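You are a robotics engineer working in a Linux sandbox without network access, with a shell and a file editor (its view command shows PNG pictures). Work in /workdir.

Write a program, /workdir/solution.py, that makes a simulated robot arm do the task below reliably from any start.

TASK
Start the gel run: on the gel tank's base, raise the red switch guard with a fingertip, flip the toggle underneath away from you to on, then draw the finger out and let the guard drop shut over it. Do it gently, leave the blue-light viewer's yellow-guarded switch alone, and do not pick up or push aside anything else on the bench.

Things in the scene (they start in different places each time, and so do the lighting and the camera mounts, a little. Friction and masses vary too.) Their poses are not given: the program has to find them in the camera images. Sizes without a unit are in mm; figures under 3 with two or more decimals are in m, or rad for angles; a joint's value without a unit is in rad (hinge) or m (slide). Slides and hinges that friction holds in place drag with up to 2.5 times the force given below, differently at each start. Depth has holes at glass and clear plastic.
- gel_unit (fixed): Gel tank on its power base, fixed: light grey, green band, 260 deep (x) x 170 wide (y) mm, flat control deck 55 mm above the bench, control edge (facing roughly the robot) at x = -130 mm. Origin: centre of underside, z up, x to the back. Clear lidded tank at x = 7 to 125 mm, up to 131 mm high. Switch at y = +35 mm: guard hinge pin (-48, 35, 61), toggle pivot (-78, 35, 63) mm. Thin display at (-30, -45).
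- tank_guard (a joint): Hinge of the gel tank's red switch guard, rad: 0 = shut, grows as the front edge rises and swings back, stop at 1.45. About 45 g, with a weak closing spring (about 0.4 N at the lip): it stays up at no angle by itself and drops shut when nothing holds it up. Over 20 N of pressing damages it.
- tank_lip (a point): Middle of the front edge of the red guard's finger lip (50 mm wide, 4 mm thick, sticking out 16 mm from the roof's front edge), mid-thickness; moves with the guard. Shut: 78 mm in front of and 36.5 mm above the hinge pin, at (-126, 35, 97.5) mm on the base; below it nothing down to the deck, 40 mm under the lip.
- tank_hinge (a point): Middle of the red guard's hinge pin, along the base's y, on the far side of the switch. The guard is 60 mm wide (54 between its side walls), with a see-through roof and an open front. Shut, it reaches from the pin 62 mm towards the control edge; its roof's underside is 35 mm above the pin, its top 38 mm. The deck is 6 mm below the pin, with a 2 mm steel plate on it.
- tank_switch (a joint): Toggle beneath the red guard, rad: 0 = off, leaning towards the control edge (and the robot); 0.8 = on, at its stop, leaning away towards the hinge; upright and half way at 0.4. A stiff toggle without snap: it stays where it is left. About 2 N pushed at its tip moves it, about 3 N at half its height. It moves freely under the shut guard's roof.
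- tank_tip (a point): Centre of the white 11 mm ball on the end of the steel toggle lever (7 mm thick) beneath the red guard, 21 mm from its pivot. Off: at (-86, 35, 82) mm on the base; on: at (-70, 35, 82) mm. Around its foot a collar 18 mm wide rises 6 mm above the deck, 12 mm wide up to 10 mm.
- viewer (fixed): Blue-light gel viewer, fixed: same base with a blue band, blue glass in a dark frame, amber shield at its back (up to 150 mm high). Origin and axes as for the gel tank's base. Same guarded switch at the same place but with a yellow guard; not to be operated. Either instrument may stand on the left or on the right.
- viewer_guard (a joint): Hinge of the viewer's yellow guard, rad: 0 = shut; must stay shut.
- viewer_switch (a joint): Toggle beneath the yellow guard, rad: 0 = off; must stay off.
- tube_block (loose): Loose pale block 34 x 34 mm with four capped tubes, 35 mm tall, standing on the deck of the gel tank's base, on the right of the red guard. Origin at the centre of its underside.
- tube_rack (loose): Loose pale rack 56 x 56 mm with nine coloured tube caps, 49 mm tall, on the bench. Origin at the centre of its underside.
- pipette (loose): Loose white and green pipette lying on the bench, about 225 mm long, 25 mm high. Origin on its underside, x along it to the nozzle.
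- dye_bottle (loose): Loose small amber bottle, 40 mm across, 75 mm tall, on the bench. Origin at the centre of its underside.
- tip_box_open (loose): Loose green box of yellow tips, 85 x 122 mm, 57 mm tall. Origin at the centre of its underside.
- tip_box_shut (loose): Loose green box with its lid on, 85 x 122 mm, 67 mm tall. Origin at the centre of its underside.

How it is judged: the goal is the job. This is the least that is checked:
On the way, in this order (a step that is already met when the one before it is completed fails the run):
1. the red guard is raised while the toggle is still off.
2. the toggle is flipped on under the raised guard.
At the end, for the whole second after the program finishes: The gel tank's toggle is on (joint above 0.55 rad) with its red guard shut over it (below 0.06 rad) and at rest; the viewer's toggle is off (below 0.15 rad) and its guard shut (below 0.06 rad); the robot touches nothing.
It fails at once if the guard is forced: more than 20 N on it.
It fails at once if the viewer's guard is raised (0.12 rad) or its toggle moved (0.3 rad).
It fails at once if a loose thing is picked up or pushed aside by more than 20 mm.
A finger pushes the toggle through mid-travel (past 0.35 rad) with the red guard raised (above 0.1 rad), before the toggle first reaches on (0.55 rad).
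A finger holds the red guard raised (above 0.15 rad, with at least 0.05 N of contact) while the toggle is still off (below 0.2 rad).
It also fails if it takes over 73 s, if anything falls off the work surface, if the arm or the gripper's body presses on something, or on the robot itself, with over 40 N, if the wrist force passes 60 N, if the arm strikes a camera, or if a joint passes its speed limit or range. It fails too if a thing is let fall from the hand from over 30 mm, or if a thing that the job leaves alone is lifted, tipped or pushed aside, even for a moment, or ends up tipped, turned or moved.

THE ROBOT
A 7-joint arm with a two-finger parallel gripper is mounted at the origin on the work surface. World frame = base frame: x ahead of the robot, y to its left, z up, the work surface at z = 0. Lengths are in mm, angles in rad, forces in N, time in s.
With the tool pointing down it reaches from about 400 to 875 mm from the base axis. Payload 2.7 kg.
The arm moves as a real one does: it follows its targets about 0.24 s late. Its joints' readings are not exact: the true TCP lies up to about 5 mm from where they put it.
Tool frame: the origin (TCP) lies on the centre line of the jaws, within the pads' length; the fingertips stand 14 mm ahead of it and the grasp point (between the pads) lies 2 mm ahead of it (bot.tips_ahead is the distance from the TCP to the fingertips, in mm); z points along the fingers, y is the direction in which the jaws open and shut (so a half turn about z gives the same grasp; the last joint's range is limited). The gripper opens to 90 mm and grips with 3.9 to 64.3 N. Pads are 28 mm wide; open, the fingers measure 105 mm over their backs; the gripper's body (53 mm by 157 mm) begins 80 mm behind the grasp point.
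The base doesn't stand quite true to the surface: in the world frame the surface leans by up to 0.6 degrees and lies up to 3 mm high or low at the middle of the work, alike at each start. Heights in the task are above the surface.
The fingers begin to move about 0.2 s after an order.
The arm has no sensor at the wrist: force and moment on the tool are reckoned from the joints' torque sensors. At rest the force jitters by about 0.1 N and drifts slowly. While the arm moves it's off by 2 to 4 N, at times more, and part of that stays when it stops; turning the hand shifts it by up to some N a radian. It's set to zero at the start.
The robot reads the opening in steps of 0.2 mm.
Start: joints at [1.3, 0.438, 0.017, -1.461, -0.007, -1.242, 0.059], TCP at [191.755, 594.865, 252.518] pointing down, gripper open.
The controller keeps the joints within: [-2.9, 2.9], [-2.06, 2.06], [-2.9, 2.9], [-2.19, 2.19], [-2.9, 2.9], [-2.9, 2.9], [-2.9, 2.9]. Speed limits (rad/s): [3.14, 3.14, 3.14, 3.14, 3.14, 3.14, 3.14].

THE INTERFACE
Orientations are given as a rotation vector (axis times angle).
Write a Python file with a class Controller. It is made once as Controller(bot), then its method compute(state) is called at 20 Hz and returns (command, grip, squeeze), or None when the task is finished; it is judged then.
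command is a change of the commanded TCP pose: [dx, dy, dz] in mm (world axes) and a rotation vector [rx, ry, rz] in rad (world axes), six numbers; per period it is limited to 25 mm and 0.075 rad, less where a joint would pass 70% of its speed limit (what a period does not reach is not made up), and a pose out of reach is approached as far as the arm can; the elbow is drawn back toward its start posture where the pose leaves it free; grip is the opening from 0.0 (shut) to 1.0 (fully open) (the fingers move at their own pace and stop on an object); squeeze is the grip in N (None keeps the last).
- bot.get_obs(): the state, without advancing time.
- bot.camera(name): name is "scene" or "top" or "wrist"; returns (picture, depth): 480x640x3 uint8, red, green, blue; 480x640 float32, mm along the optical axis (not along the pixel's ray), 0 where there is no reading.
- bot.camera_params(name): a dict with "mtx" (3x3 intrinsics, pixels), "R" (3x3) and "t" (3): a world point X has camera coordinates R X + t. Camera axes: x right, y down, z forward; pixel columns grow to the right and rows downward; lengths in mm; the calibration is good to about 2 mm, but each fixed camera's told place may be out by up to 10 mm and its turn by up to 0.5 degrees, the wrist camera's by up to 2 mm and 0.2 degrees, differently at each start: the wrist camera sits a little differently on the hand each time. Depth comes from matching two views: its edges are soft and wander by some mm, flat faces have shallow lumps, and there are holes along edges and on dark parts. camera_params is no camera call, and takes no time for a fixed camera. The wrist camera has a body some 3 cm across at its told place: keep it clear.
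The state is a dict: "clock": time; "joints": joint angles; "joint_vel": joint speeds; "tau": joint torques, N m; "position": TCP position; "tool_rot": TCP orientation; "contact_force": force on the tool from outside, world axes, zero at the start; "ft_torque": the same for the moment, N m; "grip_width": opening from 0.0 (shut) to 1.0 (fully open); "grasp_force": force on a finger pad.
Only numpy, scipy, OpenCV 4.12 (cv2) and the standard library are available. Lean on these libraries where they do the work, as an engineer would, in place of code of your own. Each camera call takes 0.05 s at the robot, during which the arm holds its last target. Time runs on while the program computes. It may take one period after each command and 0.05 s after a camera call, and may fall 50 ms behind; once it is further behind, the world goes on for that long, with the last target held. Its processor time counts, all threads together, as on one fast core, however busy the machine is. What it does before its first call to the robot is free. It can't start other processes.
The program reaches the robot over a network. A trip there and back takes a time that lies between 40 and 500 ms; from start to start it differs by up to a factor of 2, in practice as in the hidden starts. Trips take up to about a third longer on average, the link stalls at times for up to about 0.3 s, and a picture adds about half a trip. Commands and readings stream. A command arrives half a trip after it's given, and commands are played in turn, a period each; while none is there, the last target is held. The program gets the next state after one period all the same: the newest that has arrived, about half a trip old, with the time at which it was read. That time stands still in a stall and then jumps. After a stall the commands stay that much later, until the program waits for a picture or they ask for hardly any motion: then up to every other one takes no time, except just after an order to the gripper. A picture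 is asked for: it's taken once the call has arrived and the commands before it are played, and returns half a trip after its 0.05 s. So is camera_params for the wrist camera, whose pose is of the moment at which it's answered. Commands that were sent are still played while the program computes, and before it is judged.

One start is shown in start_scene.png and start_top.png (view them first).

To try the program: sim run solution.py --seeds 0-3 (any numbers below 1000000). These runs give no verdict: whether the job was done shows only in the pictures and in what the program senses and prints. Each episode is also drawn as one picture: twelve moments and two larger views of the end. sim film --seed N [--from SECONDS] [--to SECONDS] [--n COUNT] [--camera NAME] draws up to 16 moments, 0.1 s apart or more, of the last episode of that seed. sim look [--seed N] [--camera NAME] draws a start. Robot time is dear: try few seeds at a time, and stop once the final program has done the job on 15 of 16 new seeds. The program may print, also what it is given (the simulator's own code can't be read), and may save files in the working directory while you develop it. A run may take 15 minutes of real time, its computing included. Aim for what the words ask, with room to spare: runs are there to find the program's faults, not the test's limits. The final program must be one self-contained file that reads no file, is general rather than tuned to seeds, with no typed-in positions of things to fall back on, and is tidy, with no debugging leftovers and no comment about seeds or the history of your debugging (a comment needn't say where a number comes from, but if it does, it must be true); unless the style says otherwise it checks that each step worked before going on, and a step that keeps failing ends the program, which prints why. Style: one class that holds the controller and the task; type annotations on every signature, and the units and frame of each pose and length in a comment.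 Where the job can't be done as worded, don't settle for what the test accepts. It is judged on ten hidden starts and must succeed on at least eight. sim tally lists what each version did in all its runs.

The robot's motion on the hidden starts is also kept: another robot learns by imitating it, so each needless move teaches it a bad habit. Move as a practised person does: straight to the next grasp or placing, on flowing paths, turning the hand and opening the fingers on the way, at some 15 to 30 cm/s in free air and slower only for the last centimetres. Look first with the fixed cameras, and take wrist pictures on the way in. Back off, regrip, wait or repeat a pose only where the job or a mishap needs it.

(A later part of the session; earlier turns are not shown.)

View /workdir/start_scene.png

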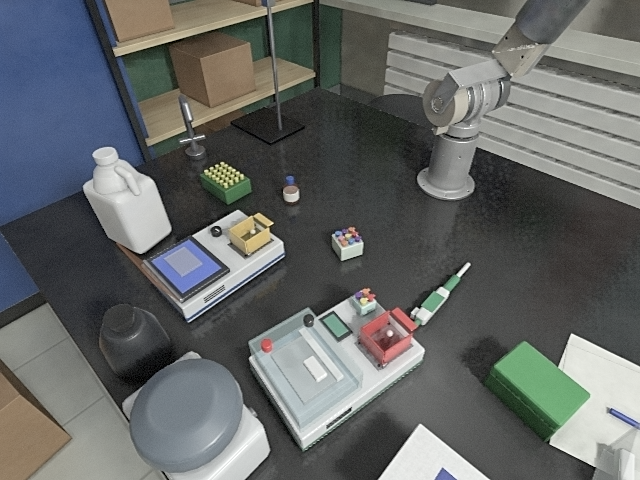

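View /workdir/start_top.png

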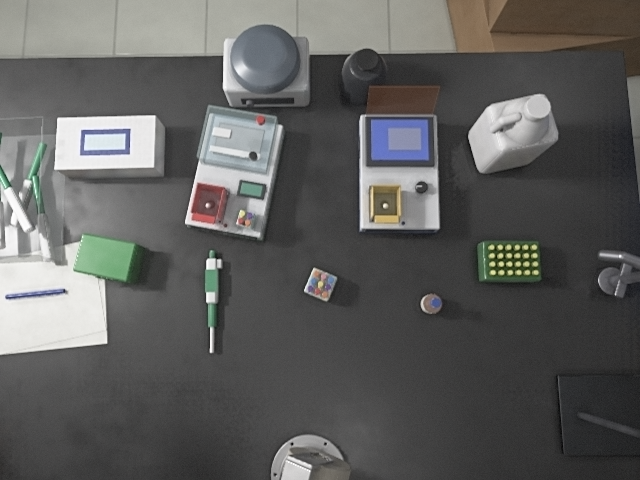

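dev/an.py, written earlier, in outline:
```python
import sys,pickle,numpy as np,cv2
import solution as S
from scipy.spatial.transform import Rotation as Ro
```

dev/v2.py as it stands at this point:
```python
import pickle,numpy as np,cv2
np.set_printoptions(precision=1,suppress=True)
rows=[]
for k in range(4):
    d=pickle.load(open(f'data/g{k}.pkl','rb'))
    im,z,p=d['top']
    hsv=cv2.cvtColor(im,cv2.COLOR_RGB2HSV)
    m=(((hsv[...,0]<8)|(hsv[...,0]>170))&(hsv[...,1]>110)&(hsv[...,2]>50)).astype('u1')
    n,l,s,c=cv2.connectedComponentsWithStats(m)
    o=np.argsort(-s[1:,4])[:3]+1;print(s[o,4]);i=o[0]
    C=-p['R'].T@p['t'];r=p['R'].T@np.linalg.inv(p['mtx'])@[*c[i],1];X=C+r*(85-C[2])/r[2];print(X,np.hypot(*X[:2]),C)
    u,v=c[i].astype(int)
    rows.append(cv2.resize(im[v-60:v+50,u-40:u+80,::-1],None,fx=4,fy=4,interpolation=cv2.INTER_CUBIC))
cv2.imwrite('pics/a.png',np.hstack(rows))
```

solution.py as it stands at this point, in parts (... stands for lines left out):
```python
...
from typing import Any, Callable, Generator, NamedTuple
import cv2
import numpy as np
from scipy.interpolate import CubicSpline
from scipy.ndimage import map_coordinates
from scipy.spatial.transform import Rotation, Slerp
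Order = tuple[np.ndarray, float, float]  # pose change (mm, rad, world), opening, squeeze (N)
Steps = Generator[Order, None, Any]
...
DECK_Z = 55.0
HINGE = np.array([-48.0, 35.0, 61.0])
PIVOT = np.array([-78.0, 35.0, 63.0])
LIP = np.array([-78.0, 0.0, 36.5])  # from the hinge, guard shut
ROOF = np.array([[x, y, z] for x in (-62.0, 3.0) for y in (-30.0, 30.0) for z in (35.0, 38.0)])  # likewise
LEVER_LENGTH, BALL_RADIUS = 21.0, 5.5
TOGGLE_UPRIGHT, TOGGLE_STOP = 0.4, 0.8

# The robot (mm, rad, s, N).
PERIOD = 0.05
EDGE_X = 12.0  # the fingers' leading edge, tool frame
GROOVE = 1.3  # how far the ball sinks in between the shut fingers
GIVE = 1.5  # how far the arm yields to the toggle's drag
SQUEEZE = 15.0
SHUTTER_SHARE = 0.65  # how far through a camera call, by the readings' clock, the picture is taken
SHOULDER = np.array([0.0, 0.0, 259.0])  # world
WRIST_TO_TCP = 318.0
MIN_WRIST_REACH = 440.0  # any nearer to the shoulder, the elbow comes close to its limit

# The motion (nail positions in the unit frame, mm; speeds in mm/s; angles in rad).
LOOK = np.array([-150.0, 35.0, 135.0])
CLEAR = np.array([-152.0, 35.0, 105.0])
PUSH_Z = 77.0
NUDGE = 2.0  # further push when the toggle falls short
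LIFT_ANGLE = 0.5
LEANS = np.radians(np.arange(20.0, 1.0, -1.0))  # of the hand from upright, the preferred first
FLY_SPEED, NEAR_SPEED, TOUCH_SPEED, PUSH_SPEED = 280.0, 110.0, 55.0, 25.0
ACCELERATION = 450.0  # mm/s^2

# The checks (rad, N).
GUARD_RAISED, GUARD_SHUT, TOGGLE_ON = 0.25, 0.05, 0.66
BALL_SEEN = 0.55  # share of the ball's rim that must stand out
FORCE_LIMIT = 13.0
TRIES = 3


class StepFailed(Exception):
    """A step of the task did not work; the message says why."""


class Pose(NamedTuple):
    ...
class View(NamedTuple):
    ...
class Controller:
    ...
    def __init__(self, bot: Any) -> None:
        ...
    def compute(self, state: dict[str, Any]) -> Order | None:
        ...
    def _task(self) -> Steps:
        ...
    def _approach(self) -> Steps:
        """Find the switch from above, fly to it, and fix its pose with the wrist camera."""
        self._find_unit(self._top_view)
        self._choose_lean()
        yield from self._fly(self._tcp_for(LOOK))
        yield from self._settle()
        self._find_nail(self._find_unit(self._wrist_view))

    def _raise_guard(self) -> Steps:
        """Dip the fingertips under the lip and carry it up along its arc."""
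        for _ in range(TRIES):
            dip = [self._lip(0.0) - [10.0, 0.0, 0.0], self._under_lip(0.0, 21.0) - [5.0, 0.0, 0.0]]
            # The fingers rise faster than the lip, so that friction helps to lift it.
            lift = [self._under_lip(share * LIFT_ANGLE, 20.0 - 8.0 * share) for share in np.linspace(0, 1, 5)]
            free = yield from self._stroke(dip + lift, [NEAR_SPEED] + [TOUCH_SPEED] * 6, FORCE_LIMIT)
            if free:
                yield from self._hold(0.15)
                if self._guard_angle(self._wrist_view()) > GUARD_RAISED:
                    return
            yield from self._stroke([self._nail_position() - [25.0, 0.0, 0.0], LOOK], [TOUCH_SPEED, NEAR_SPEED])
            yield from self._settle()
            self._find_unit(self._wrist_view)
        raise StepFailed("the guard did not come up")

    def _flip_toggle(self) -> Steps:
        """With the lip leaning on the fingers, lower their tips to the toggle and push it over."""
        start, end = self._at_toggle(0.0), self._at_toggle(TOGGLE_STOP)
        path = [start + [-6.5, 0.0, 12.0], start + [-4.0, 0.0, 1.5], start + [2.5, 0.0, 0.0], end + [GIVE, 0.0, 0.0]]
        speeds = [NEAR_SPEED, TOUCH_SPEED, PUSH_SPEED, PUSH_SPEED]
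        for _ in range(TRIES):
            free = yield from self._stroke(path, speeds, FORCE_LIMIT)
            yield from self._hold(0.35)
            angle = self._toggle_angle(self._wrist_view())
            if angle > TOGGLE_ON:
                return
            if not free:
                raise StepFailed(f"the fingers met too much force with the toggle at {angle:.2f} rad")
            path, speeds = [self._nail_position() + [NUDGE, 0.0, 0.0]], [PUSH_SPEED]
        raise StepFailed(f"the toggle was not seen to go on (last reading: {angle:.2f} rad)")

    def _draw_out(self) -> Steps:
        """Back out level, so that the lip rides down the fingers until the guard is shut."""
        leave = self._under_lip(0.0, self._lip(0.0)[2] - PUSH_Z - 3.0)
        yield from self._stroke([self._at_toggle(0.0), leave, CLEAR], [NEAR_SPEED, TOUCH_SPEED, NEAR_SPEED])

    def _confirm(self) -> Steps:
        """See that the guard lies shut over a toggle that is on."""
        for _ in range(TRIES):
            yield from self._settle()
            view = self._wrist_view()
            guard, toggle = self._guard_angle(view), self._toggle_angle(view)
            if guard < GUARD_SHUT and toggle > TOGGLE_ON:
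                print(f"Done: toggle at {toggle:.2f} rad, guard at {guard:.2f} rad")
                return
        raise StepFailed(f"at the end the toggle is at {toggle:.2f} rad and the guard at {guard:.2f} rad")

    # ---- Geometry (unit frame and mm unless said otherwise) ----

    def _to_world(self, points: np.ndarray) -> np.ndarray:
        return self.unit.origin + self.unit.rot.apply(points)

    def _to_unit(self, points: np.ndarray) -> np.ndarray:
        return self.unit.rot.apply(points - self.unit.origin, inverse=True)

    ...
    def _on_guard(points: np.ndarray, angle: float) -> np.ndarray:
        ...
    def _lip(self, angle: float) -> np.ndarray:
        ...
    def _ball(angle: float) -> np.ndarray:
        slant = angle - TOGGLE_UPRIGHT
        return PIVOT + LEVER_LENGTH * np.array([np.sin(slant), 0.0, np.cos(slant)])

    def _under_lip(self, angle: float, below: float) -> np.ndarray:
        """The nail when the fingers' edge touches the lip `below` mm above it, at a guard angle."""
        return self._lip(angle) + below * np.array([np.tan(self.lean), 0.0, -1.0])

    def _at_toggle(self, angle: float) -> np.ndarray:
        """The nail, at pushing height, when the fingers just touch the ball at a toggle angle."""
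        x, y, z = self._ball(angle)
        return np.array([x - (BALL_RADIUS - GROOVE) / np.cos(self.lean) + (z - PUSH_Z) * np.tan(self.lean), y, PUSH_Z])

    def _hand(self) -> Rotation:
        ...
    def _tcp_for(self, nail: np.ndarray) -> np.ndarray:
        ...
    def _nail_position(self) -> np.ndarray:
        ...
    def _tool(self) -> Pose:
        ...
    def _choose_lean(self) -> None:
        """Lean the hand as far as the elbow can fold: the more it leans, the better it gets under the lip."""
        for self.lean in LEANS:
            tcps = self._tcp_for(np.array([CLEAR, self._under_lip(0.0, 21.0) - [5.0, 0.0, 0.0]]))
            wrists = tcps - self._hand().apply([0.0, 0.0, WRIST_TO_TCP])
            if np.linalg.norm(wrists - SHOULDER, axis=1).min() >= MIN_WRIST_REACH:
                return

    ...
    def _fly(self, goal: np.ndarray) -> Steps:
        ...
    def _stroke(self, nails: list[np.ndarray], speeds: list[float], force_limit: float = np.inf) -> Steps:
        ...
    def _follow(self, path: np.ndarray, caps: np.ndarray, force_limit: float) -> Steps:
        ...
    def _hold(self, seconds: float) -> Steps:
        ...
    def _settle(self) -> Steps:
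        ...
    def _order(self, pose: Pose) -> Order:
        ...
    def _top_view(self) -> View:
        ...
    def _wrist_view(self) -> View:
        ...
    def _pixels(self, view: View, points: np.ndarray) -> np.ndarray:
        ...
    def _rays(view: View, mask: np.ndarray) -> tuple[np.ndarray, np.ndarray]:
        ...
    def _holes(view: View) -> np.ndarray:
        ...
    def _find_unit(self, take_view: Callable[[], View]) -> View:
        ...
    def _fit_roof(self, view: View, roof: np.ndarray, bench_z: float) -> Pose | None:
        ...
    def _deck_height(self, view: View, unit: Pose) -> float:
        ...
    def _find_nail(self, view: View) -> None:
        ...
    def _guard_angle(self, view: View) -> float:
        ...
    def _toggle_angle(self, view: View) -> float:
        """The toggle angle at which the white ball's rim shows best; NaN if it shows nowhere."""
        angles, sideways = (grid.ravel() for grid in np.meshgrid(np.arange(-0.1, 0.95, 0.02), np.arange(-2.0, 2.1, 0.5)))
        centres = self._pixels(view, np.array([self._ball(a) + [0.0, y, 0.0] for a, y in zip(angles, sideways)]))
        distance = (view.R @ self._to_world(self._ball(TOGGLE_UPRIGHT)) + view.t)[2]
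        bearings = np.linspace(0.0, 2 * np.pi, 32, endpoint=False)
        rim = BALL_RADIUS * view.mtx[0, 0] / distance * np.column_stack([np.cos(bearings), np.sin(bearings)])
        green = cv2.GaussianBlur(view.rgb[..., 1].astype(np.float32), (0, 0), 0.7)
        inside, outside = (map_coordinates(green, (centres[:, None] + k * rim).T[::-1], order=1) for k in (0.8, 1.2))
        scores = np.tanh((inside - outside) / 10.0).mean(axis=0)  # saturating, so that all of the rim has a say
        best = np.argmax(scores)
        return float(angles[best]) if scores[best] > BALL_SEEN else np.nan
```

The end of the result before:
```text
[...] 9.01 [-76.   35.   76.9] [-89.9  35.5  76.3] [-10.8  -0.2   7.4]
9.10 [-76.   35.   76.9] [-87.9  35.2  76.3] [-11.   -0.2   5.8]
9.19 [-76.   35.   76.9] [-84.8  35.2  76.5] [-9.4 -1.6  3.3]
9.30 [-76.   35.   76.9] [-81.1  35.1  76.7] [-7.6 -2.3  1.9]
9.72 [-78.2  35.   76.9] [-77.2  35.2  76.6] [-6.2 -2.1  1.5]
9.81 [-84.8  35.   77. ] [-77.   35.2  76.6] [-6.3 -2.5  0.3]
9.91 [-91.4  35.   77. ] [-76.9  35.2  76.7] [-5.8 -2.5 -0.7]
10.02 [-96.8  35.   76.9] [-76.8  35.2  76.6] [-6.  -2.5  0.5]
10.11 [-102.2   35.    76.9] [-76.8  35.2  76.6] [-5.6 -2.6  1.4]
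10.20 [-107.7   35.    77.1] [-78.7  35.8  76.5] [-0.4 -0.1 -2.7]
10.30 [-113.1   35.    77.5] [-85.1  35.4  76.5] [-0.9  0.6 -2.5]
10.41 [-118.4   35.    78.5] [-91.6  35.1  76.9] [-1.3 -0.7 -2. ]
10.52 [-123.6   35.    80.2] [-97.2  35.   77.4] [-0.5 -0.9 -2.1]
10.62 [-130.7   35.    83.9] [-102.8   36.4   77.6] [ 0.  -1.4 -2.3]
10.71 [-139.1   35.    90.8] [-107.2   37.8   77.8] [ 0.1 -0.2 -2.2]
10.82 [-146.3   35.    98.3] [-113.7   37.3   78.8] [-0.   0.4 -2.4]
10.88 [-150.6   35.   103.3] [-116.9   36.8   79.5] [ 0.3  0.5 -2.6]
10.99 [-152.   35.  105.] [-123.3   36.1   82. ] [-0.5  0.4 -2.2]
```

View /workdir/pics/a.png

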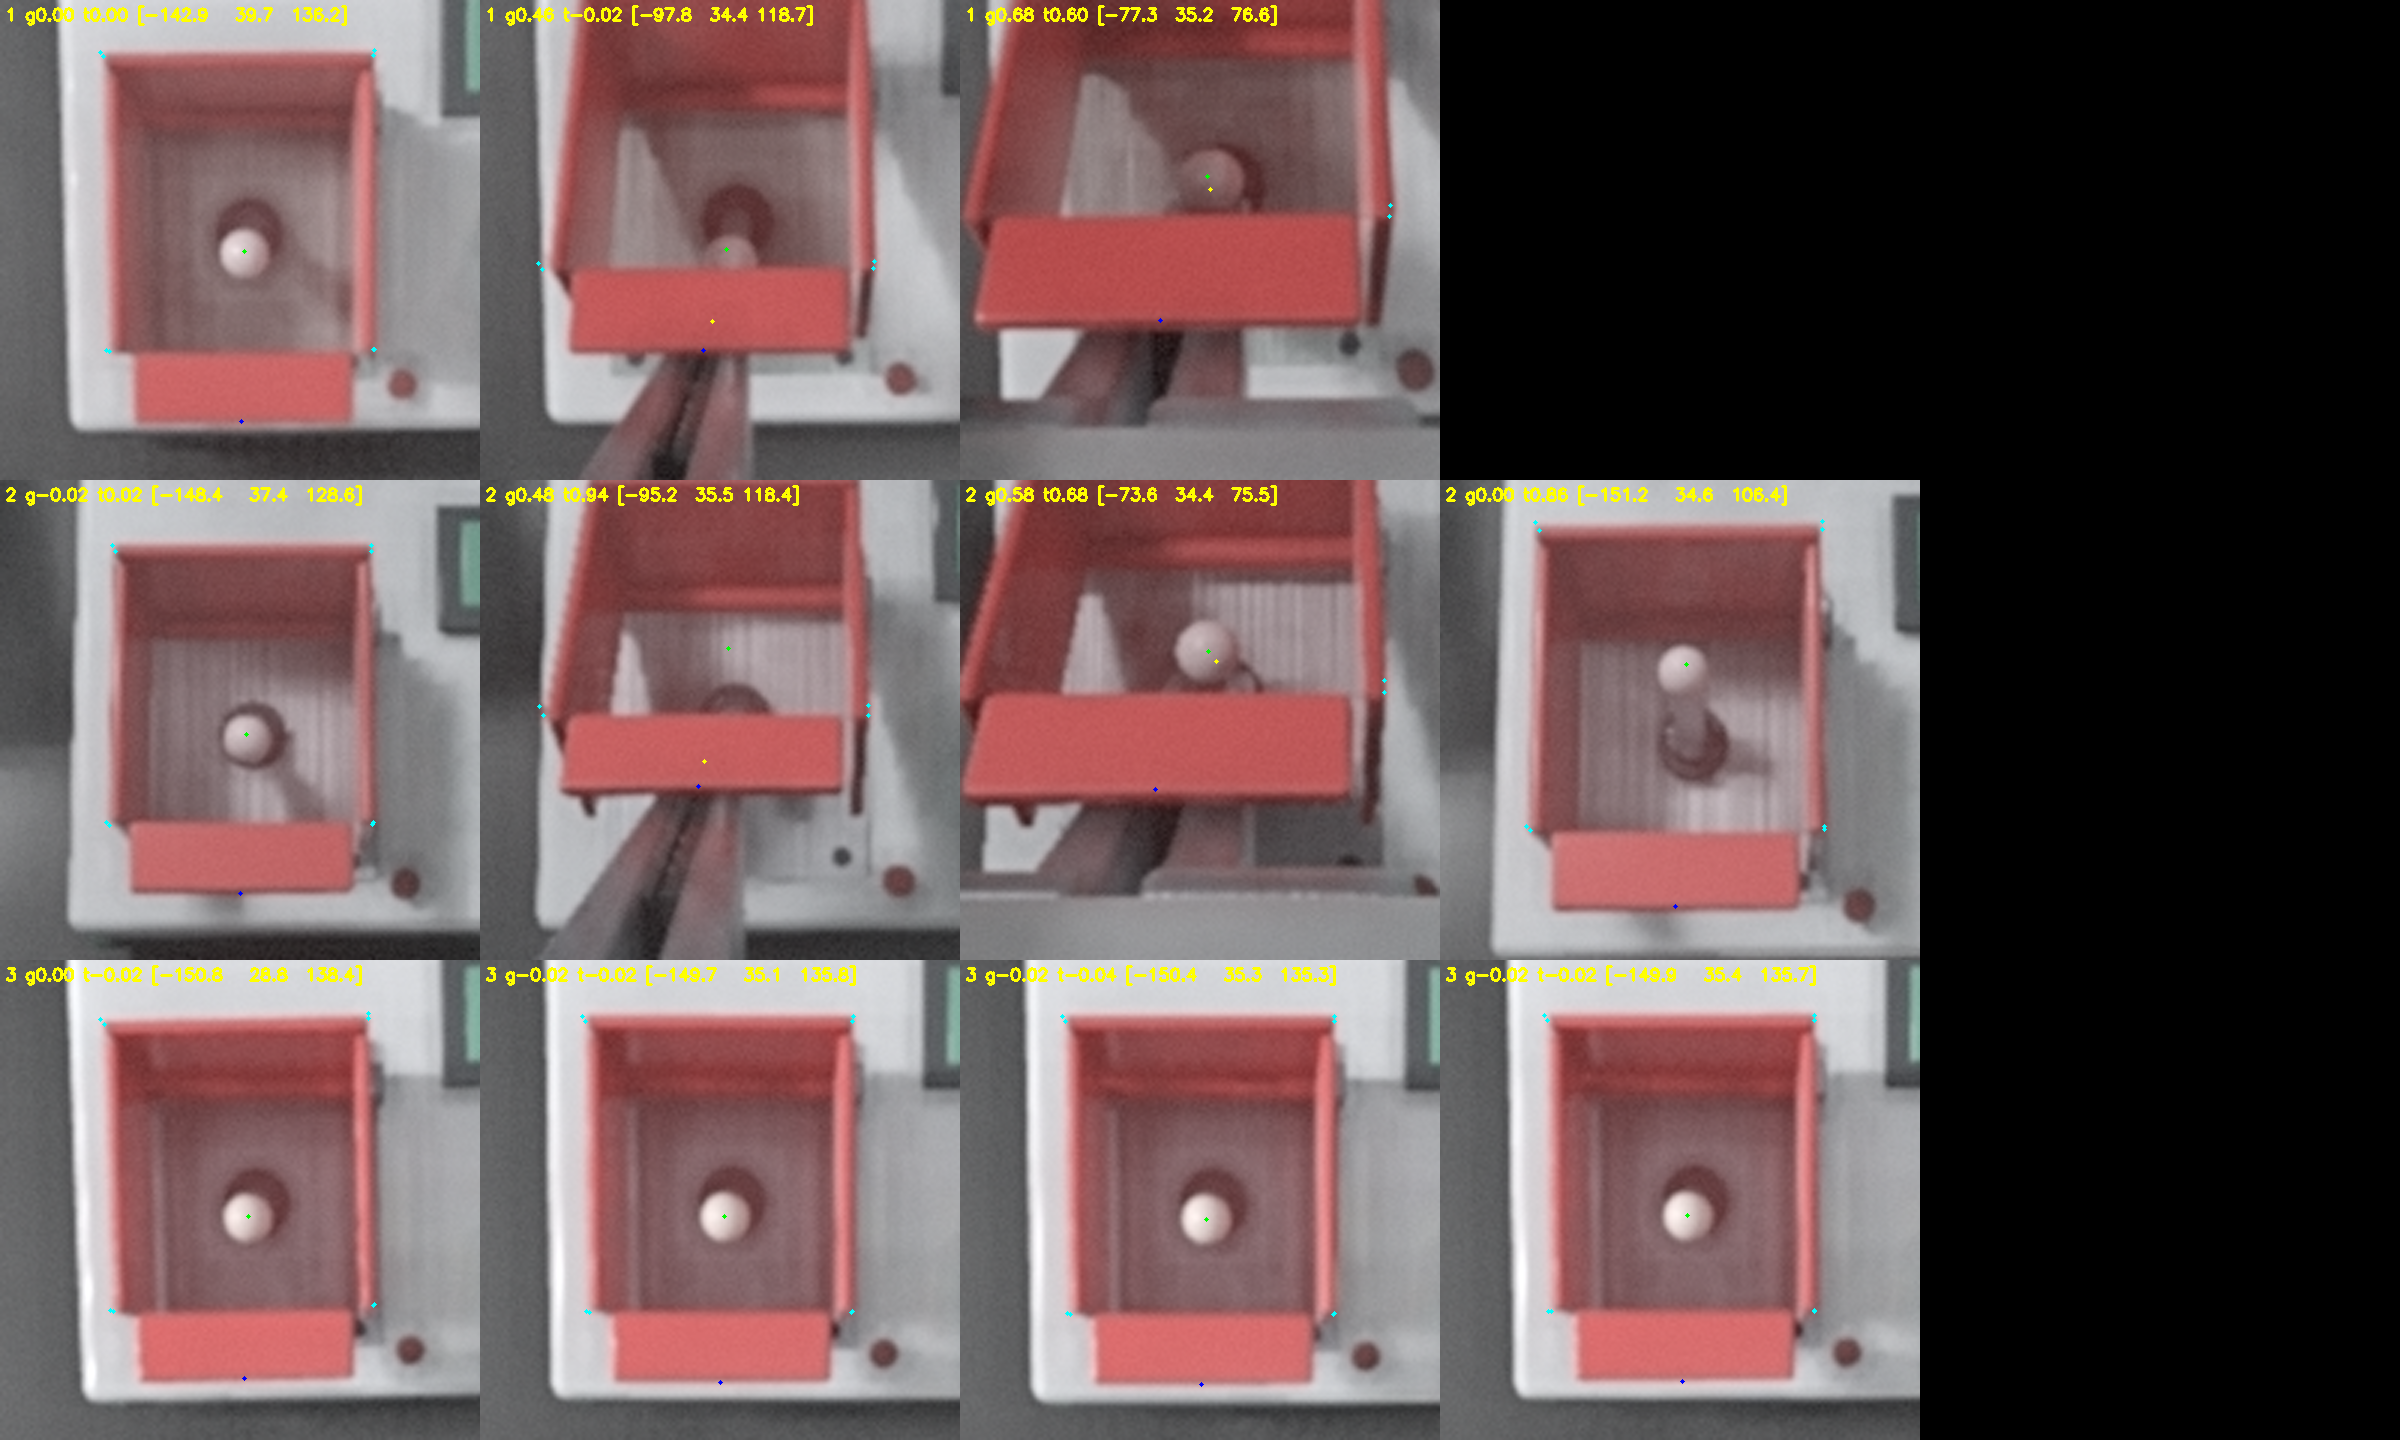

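```bash
cd /workdir; python3 - <<'E'
s=open('solution.py').read()
def rep(a,b):
    global s
    assert s.count(a)==1,a
    s=s.replace(a,b)
i=s.index('    def _raise_guard');j=s.index('    def _confirm')
s=s[:i]+'''    def _raise_guard(self) -> Steps:
        """Dip the fingertips under the lip and carry it up along its arc.

        The fingers rise more steeply than the arc, most of all at first: friction then helps to
        lift the lip, where a flatter stroke would wedge it against the hinge.
        """
        for _ in range(TRIES):
            low = self._dip()
            dip = [self._lip(0.0) - [10.0, 0.0, 0.0], low + [-6.0, 0.0, 4.0], low, low + [2.0, 0.0, 4.5]]
            shares = np.linspace(0.0, 1.0, 6)
            lift = [self._under_lip(share * LIFT_ANGLE, 10.0 + 11.0 * (1.0 - share) ** 2) for share in shares]
            speeds = [NEAR_SPEED] * 2 + [SLOW_SPEED] * 4 + [TOUCH_SPEED] * 4
            if (yield from self._stroke(dip + lift, speeds, LIFT_FORCE)):
                yield from self._hold(0.1)
                if self._guard_angle(self._wrist_view()) > GUARD_RAISED:
                    return
            yield from self._stroke([self._nail_position() - [25.0, 0.0, 0.0], LOOK], [TOUCH_SPEED, NEAR_SPEED])
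            yield from self._settle()
            self._find_unit(self._wrist_view)
        raise StepFailed("the guard did not come up")

    def _flip_toggle(self) -> Steps:
        """With the lip leaning on the fingers, lower their tips and scoop the toggle over.

        The stroke rises with the ball's back, so that friction does not hold the toggle down.
        """
        low_z = LOWEST_Z + 2 * EDGE_X * np.sin(self.lean)
        low = self._at_toggle(0.0, low_z) - [5.0, 0.0, 0.0]
        path = [low + [-3.0, 0.0, 8.0], low,
                self._at_toggle(0.0, low_z + 0.3 * (PUSH_Z - low_z)),
                self._at_toggle(0.3, low_z + 0.85 * (PUSH_Z - low_z)),
                self._at_toggle(TOGGLE_STOP, PUSH_Z) + [GIVE, 0.0, 0.0]]
        speeds = [NEAR_SPEED, TOUCH_SPEED] + [SLOW_SPEED] * 3
        for _ in range(TRIES):
            free = yield from self._stroke(path, speeds, PUSH_FORCE)
            yield from self._hold(0.45)
            angle = self._toggle_angle(self._wrist_view())
            if angle > TOGGLE_ON:
                return
            if not free:
                raise StepFailed(f"the fingers met too much force with the toggle at {angle:.2f} rad")
            path, speeds = [self._nail_position() + [NUDGE, 0.0, 0.0]], [SLOW_SPEED]
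        raise StepFailed(f"the toggle was not seen to go on (last reading: {angle:.2f} rad)")

    def _draw_out(self) -> Steps:
        """Back out level, so that the lip rides down the fingers until the guard is shut."""
        leave = self._under_lip(0.0, self._lip(0.0)[2] - PUSH_Z - 4.0)
        path = [self._at_toggle(0.0, PUSH_Z) - [10.0, 0.0, 0.0], leave, CLEAR]
        yield from self._stroke(path, [NEAR_SPEED, TOUCH_SPEED, NEAR_SPEED])

'''+s[j:]
i=s.index('    def _at_toggle');j=s.index('    def _hand')
s=s[:i]+'''    def _dip(self) -> np.ndarray:
        """The nail at the bottom of its dip, with the fingers still clear of the lip."""
        return self._under_lip(0.0, 21.0) - [4.0, 0.0, 10.5]

    def _at_toggle(self, angle: float, height: float) -> np.ndarray:
        """The nail, at a height, when the fingers just touch the ball at a toggle angle."""
        x, y, z = self._ball(angle)
        behind = (BALL_RADIUS - GROOVE) / np.cos(self.lean) - (z - height) * np.tan(self.lean)
        return np.array([x - behind, y, height])

'''+s[j:]
rep("np.array([CLEAR, self._under_lip(0.0, 21.0) - [5.0, 0.0, 0.0]])","np.array([CLEAR, self._dip()])")
rep("MIN_WRIST_REACH = 440.0","MIN_WRIST_REACH = 428.0")
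rep("CLEAR = np.array([-152.0, 35.0, 105.0])\nPUSH_Z = 77.0\n","CLEAR = np.array([-145.0, 35.0, 105.0])\nLOWEST_Z = 64.0  # of the fingertips' trailing corner over the steel plate\nPUSH_Z = 79.0  # at the end of the push\n")
rep("TOUCH_SPEED, PUSH_SPEED = 280.0, 110.0, 55.0, 25.0","TOUCH_SPEED, SLOW_SPEED = 280.0, 120.0, 60.0, 35.0")
rep("FORCE_LIMIT = 13.0\n","LIFT_FORCE, PUSH_FORCE = 14.0, 20.0  # a stroke breaks off at these\n")
rep("GIVE = 1.5","GIVE = 2.0")
open('solution.py','w').write(s)
E
cat > dev/path.py <<'E'
import sys;sys.path.insert(0,'dev')
from an import *
img=np.full((900,1900,3),255,'u1')
for n,lean in enumerate((9,20)):
    d,c=load(3);c.lean=np.radians(lean);c.target=S.Pose(c._tcp_for(S.LOOK),c._hand());c.state={'contact_force':np.zeros(3),'clock':0}
    c._wrist_view=lambda:None;c._guard_angle=lambda v:.5;c._toggle_angle=lambda v:.8
    f=lambda p:(int((p[0]+160)*9+n*950),int((145-p[2])*9))
    for g,col in((c._raise_guard(),(255,0,0)),(c._flip_toggle(),(0,0,255)),(c._draw_out(),(0,150,0))):
        for o in g:cv2.circle(img,f(c._nail_position()),3,col,-1)
    for a in np.arange(0,.7,.05):cv2.circle(img,f(c._lip(a)),4,(0,0,0),1)
    for a in(0,.8):cv2.circle(img,f(c._ball(a)),50,(0,0,0),1)
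    cv2.line(img,f([-130,0,55]),f([-60,0,55]),0,2)
cv2.imwrite('pics/a.png',img)
# ball scores
src=open('solution.py').read().replace("        best = np.argmax(scores)\n","        best = np.argmax(scores);print('%.2f@%.2f'%(scores[best],angles[best]),end='  ')\n")
ns={};exec(src,ns)
for k in range(4):
    d,c=load(k)
    for v,st in d['views'][1:]:ns['Controller']._toggle_angle(c,S.View(*v))
    print()
E
python3 dev/path.py
```

View /workdir/pics/a.png

```text
1.00@-0.04  0.48@0.94  0.99@0.40  0.97@0.50  0.88@0.78  1.00@0.80  
1.00@0.00  0.83@-0.02  0.87@0.60  
1.00@0.02  0.73@0.94  0.99@0.68  1.00@0.86  
1.00@-0.02  1.00@-0.02  1.00@-0.04  1.00@-0.02
```

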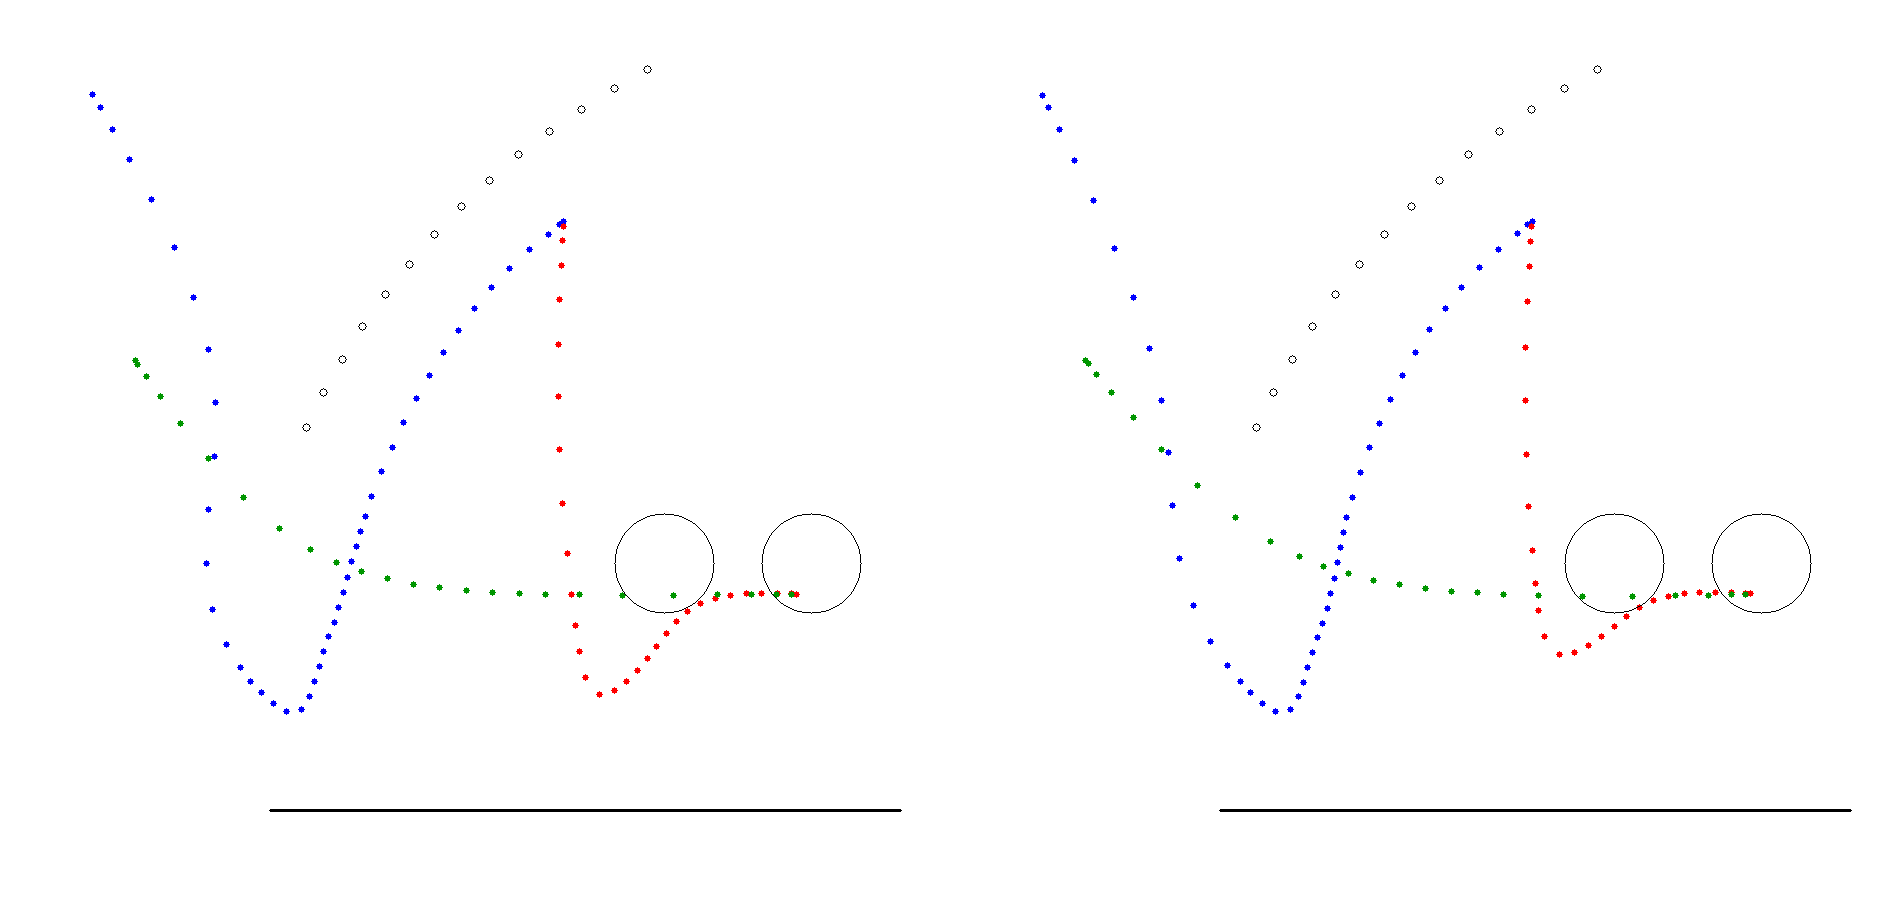

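```bash
cd /workdir; sed -i 's/BALL_SEEN = 0.55/BALL_SEEN = 0.74/' solution.py; cat solution.py dev/wrap.txt > dev/t.py; sim run dev/t.py --seeds 13; sim run dev/t.py --seeds 3; python3 dev/an.py v 5 | awk 'NR%2' | tail -n +12; echo;  python3 dev/an.py v 4 | awk 'NR%2' | tail -n +16; python3 dev/an.py s 4 5
```

View /workdir/pics/a.png

```text
seed 13: ran (13.64 s)
  peaks (forces smoothed over 0.04 s; joint_speed as a share of its limit): {'wrist_N': 13.19, 'joint_speed': 0.13}
  printed:
    unit 607.3 -157.5 2.1 -7.2
    unit 600.7 -162.6 2.0 -7.1
    t 7.9 guard 0.46
    t 10.1 toggle 0.78
    t 12.3 guard 0.00
    t 12.3 toggle 0.82
    Done: toggle at 0.82 rad, guard at 0.00 rad
    saved 4 lean 13.0 nail [13.   1.8 14. ] q4 -2.1329699330791856
seed 13 drawn, picture: /workdir/pics/film_10_13.png
1 run
seed 3: ran (14.51 s)
  peaks (forces smoothed over 0.04 s; joint_speed as a share of its limit): {'wrist_N': 34.73, 'joint_speed': 0.15}
  printed:
    unit 600.2 -196.1 4.0 1.2
    unit 602.5 -186.9 2.0 2.5
    t 7.9 guard 0.48
    t 10.0 toggle nan
    t 10.9 toggle nan
    t 11.8 toggle nan
    Stopped: the toggle was not seen to go on (last reading: nan rad)
    saved 5 lean 14.999999999999998 nail [12.8  0.9 14. ] q4 -2.1111405405396098
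seed 3 drawn, picture: /workdir/pics/film_11_3.png
1 run
5.53 [-136.    34.9   92.1] [-149.6   26.6  133.7] [-0.6 -0.5  0.1]
5.65 [-135.4   34.9   80.5] [-145.7   28.1  126. ] [ 0.2 -0.9 -0.2]
5.75 [-132.2   34.8   72.5] [-141.3   31.1  116.7] [ 0.3 -1.3  0.9]
5.83 [-129.4   34.8   68.9] [-138.7   33.   107.8] [ 0.3 -1.5  0.1]
5.95 [-126.9   34.8   66.6] [-136.9   34.5   95.2] [ 0.1 -1.3 -0.8]
6.03 [-123.9   34.8   66.5] [-135.6   34.8   87. ] [-1.   0.4 -0.2]
6.15 [-122.6   34.9   69.7] [-132.9   35.    77.8] [-0.5  0.1  0.6]
6.25 [-121.6   34.9   73. ] [-130.9   35.3   72.4] [-0.3 -1.2  1.2]
6.35 [-120.5   34.9   76.2] [-130.2   36.    68.4] [-0.2 -0.7  0. ]
6.44 [-119.5   34.9   79.5] [-129.3   36.3   67.1] [-0.9 -0.4  0.3]
6.55 [-118.7   34.9   82.8] [-124.7   34.6   69.5] [-1.4 -0.3  0. ]
6.65 [-117.9   34.9   86.2] [-121.7   35.9   71.4] [-0.7 -0.   0.7]
6.75 [-116.8   34.9   90.1] [-120.6   37.1   72.8] [-0.8 -0.5 -0.2]
6.85 [-114.7   34.9   95.6] [-120.2   36.6   76. ] [-2.  -0.6 -1.5]
6.94 [-112.2   34.9  100.9] [-119.3   36.    80. ] [-1.7 -0.7 -1.5]
7.05 [-109.3   34.9  106. ] [-118.    35.7   84.9] [-1.1 -1.6 -1.3]
7.15 [-106.    35.   110.9] [-116.7   35.6   89.6] [-0.7 -1.5 -2.1]
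7.25 [-102.1   35.   115.3] [-114.7   35.5   94.8] [-0.1 -1.7 -1.4]
7.32 [-97.9  35.  119. ] [-113.2   35.5   98.3] [-1.6 -1.1 -2.2]
7.45 [-96.3  35.  120.4] [-109.6   35.4  105.1] [-2.4 -0.9 -2.1]
7.55 [-96.3  35.  120.4] [-106.4   35.4  109.9] [-0.7 -1.3 -2.1]
7.93 [-96.4  35.  118.3] [-97.4  34.5 120.5] [-0.5 -0.7 -1.4]
8.03 [-96.6  35.  112. ] [-97.1  34.2 121.1] [-0.6 -0.6 -1.4]
8.13 [-96.8  35.  101.6] [-97.   34.1 121.3] [-1.  -0.8 -1.4]
8.22 [-96.3  35.   90. ] [-97.   34.1 121.3] [-0.9 -0.7 -1.6]
8.32 [-95.5  35.   80.5] [-95.8  34.8 121.1] [-1.9 -1.1 -0.8]
8.43 [-94.8  35.   74.5] [-92.2  34.2 117.9] [-0.9 -1.4  0.9]
8.53 [-92.3  35.   70.2] [-93.1  34.9 108.3] [-1.1 -0.5 -0.4]
8.62 [-89.3  35.   71.7] [-94.5  35.3  96.2] [-1.  -0.2 -0.2]
8.73 [-86.9  35.   74. ] [-94.9  35.3  85.4] [-1.7  0.5  0.1]
8.83 [-84.5  35.   76.4] [-94.1  35.3  78.3] [-1.4 -0.4  0.2]
8.91 [-81.7  35.   78.2] [-93.3  35.4  75. ] [-1.9 -0.6  0.2]
9.03 [-78.4  35.   79. ] [-93.3  36.1  72.2] [-1.6 -0.2 -0.2]
9.12 [-75.   35.   79.2] [-90.3  35.1  73.5] [-1.4 -0.5 -0.1]
9.23 [-71.8  35.   79. ] [-86.7  34.6  75.7] [-4.   0.7 -1.7]
9.32 [-71.3  35.   79. ] [-83.5  34.2  77.5] [-4.2  0.8 -2.7]
9.43 [-71.3  35.   79. ] [-80.2  33.9  78.7] [-4.1  0.3 -3.4]
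9.53 [-71.3  35.   79. ] [-76.7  34.   79.3] [-4.  -1.1 -3.1]
9.63 [-71.3  35.   79. ] [-73.8  34.3  79.6] [-7.  -2.8 -2. ]
9.72 [-71.3  35.   79. ] [-73.7  34.4  79.4] [-9.1 -4.7  0.2]
10.06 [-69.7  35.   79. ] [-73.6  34.6  78.9] [-13.5  -6.1   7.2]
10.19 [-69.3  35.   79. ] [-73.6  34.5  78.8] [-14.3  -5.6   9.4]
10.28 [-69.3  35.   79. ] [-73.6  34.5  78.7] [-14.5  -5.7   9.8]
10.39 [-69.3  35.   79. ] [-73.6  34.5  78.7] [-15.6  -5.6  11.3]
10.49 [-69.3  35.   79. ] [-73.4  34.5  78.6] [-18.4  -5.2  12.6]
10.57 [-69.3  35.   79. ] [-73.4  34.4  78.5] [-19.4  -4.7  13.7]
10.94 [-67.7  35.   79. ] [-73.6  34.7  77.5] [-22.4  -3.8  13.9]
11.03 [-67.3  35.   79. ] [-73.6  34.7  77.4] [-23.   -3.2  15.2]
11.08 [-67.3  35.   79. ] [-73.6  34.7  77.4] [-23.3  -2.9  16.1]
11.23 [-67.3  35.   79. ] [-73.6  34.7  77.3] [-24.5  -3.1  18.3]
11.32 [-67.3  35.   79. ] [-73.6  34.7  77.2] [-23.8  -3.9  17.1]
11.44 [-67.3  35.   79. ] [-73.6  34.7  77. ] [-25.   -3.4  18.6]
11.84 [-69.5  35.   79. ] [-73.5  34.6  76.2] [-27.7  -2.6  20.5]
11.95 [-76.3  35.   78.8] [-73.5  34.6  76.1] [-27.7  -2.5  20.5]
12.03 [-87.2  35.   78.7] [-73.4  34.6  76.1] [-28.2  -2.1  21.5]
12.15 [-97.3  35.   78.9] [-73.4  34.6  76.2] [-26.7  -2.7  12.6]
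12.24 [-103.6   35.    79.2] [-73.8  34.7  76.5] [-12.5  -6.   -0.5]
12.35 [-109.6   35.    79.7] [-74.9  35.5  77.3] [-0.3 -1.1 -1.2]
12.43 [-115.5   35.    80.8] [-79.7  36.8  78.4] [ 0.  -1.  -0.9]
12.55 [-121.2   35.    82.6] [-90.9  37.5  79. ] [-0.6  0.2 -1.4]
12.65 [-127.8   35.    86.4] [-98.8  37.9  79.7] [ 0.2 -1.5 -1.8]
12.75 [-136.2   35.    94.1] [-105.2   38.5   80.5] [-0.4 -1.6 -1.4]
12.84 [-141.9   35.   101. ] [-110.6   38.9   81.4] [-0.3  0.1 -0.3]
12.94 [-144.7   35.   104.5] [-117.1   37.4   83.4] [ 0.9 -0.6 -2.2]
13.03 [-145.   35.  105.] [-122.9   34.9   87.1] [ 0.3 -0.4 -2.2]

5.96 [-123.9   35.    67.9] [-135.7   35.1   86.2] [-0.9  1.6  0.3]
6.05 [-122.9   35.    71.2] [-133.8   35.2   78.6] [1.2 0.5 0.6]
6.13 [-121.8   35.    74.5] [-132.1   35.2   73.7] [0.  1.7 0.2]
6.26 [-120.8   35.    77.8] [-131.3   35.3   68.3] [-0.4  1.6  1.4]
6.37 [-119.9   35.    81.1] [-129.5   35.2   67.5] [-0.1  0.7  0.9]
6.47 [-119.    35.    84.5] [-124.5   35.3   70. ] [0.9 0.6 0.3]
6.54 [-118.1   35.    87.8] [-123.    36.    71.3] [ 1.4  0.2 -0.3]
6.65 [-116.4   35.    92.8] [-122.    37.2   72.8] [ 0.4  0.6 -1.3]
6.76 [-114.    35.    98.2] [-121.3   36.5   76.1] [-1.   1.1 -1.8]
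6.78 [-111.3   35.   103.4] [-121.1   36.3   77.1] [-0.8  0.3 -2.1]
6.97 [-108.2   35.   108.4] [-118.8   35.7   85.2] [-0.3  0.1 -1.4]
7.07 [-104.5   35.   113.1] [-117.4   35.6   89.4] [ 1.7  0.2 -0.7]
7.15 [-100.4   35.   117.3] [-116.6   35.6   91.9] [ 1.9  0.5 -1.2]
7.27 [-97.1  35.  120. ] [-115.3   35.6   95.9] [ 0.8  0.  -0.9]
7.34 [-96.6  35.  120.4] [-113.6   35.6   99.2] [ 0.5  0.7 -0.9]
7.47 [-96.7  35.  119.9] [-110.2   35.5  105.2] [ 0.8  0.8 -0.8]
8.00 [-96.9  35.  115.5] [-97.2  35.3 120.9] [-0.7  0.9 -1.1]
8.09 [-97.1  35.  106.8] [-97.   35.2 121.2] [-0.7  0.9 -0.9]
8.19 [-97.   35.   95.1] [-96.9  35.2 121.4] [-0.7  1.  -0.5]
8.30 [-96.2  35.   83.9] [-96.9  34.5 121.4] [-0.3  2.  -0.5]
8.39 [-95.4  35.   76.4] [-95.4  34.  121.3] [-0.2  1.5  0.8]
8.49 [-94.1  35.   70.7] [-92.5  34.1 117.3] [0.6 0.5 1.5]
8.56 [-90.8  35.   70. ] [-93.3  34.7 110.3] [1.3 1.  1.1]
8.69 [-88.2  35.   72.3] [-95.1  35.2  94.3] [-0.4  0.   0.3]
8.78 [-85.9  35.   74.8] [-95.3  35.2  85.9] [ 0.1 -0.1  1.4]
8.88 [-83.4  35.   77.2] [-94.6  35.1  78.3] [-1.4  0.7  0.6]
9.00 [-80.3  35.   78.7] [-93.7  35.2  73. ] [0.5 0.9 0.9]
9.09 [-76.9  35.   79.1] [-94.   35.1  71.3] [-0.6  1.4  0.4]
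9.18 [-73.4  35.   79.1] [-90.3  35.   72.8] [-0.6  0.5 -0.4]
9.29 [-71.4  35.   79. ] [-87.5  35.6  74.7] [-3.5 -5.4 -4.5]
9.40 [-71.4  35.   79. ] [-84.6  35.6  76.4] [-3.4 -1.4 -6.5]
9.49 [-71.4  35.   79. ] [-81.7  35.5  77.6] [-4.6 -0.7 -6.4]
9.60 [-71.4  35.   79. ] [-78.   35.6  78.3] [-4.6 -0.9 -7.3]
9.69 [-71.4  35.   79. ] [-75.8  35.6  78.3] [-4.6 -1.3 -7.1]
9.78 [-71.9  35.   79. ] [-74.8  35.6  78.2] [-5.2 -1.  -6.7]
10.22 [-76.2  35.   78.9] [-73.9  35.5  77.7] [-9.5  0.6  3.9]
10.32 [-84.8  35.   78.8] [-73.9  35.5  77.6] [-10.2   1.2   5.1]
10.43 [-95.2  35.   78.9] [-73.9  35.5  77.6] [-10.5   0.9   5.6]
10.53 [-101.9   35.    79.1] [-73.9  35.5  77.6] [-11.    1.    6.5]
10.64 [-107.8   35.    79.5] [-74.3  35.5  77.9] [-0.7  0.4 -2.5]
10.72 [-113.6   35.    80.2] [-75.9  34.7  79.1] [ 2.1  0.8 -0.9]
10.84 [-119.3   35.    81.7] [-86.4  35.2  79.1] [ 1.8  1.3 -0.6]
10.88 [-125.    35.    84.2] [-90.3  36.   79. ] [ 1.8  0.9 -0.9]
11.01 [-132.8   35.    90.2] [-99.8  37.8  79.6] [ 1.3  1.4 -0.4]
11.12 [-139.8   35.    98.2] [-107.6   36.8   80.7] [ 0.4  1.1 -1. ]
11.23 [-143.7   35.   103.3] [-113.6   36.1   81.9] [ 0.6  0.9 -1.1]
11.34 [-145.   35.  105.] [-119.5   35.9   83.8] [ 1.2  0.7 -1.4]
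11.43 [-145.   35.  105.] [-124.    35.4   87. ] [ 0.9  0.2 -1. ]
11.50 [-145.   35.  105.] [-128.6   35.1   91.3] [-0.1  0.5 -1.2]
11.62 [-145.   35.  105.] [-136.4   35.2   98.7] [ 0.9  0.4 -1.1]
11.73 [-145.   35.  105.] [-140.6   35.4  103.1] [ 0.5  0.2 -0.9]
11.84 [-145.   35.  105.] [-142.8   35.5  105. ] [ 1.3 -0.9 -0.7]
11.94 [-145.   35.  105.] [-143.8   35.4  105.5] [ 1.8 -0.2 -0.8]
```

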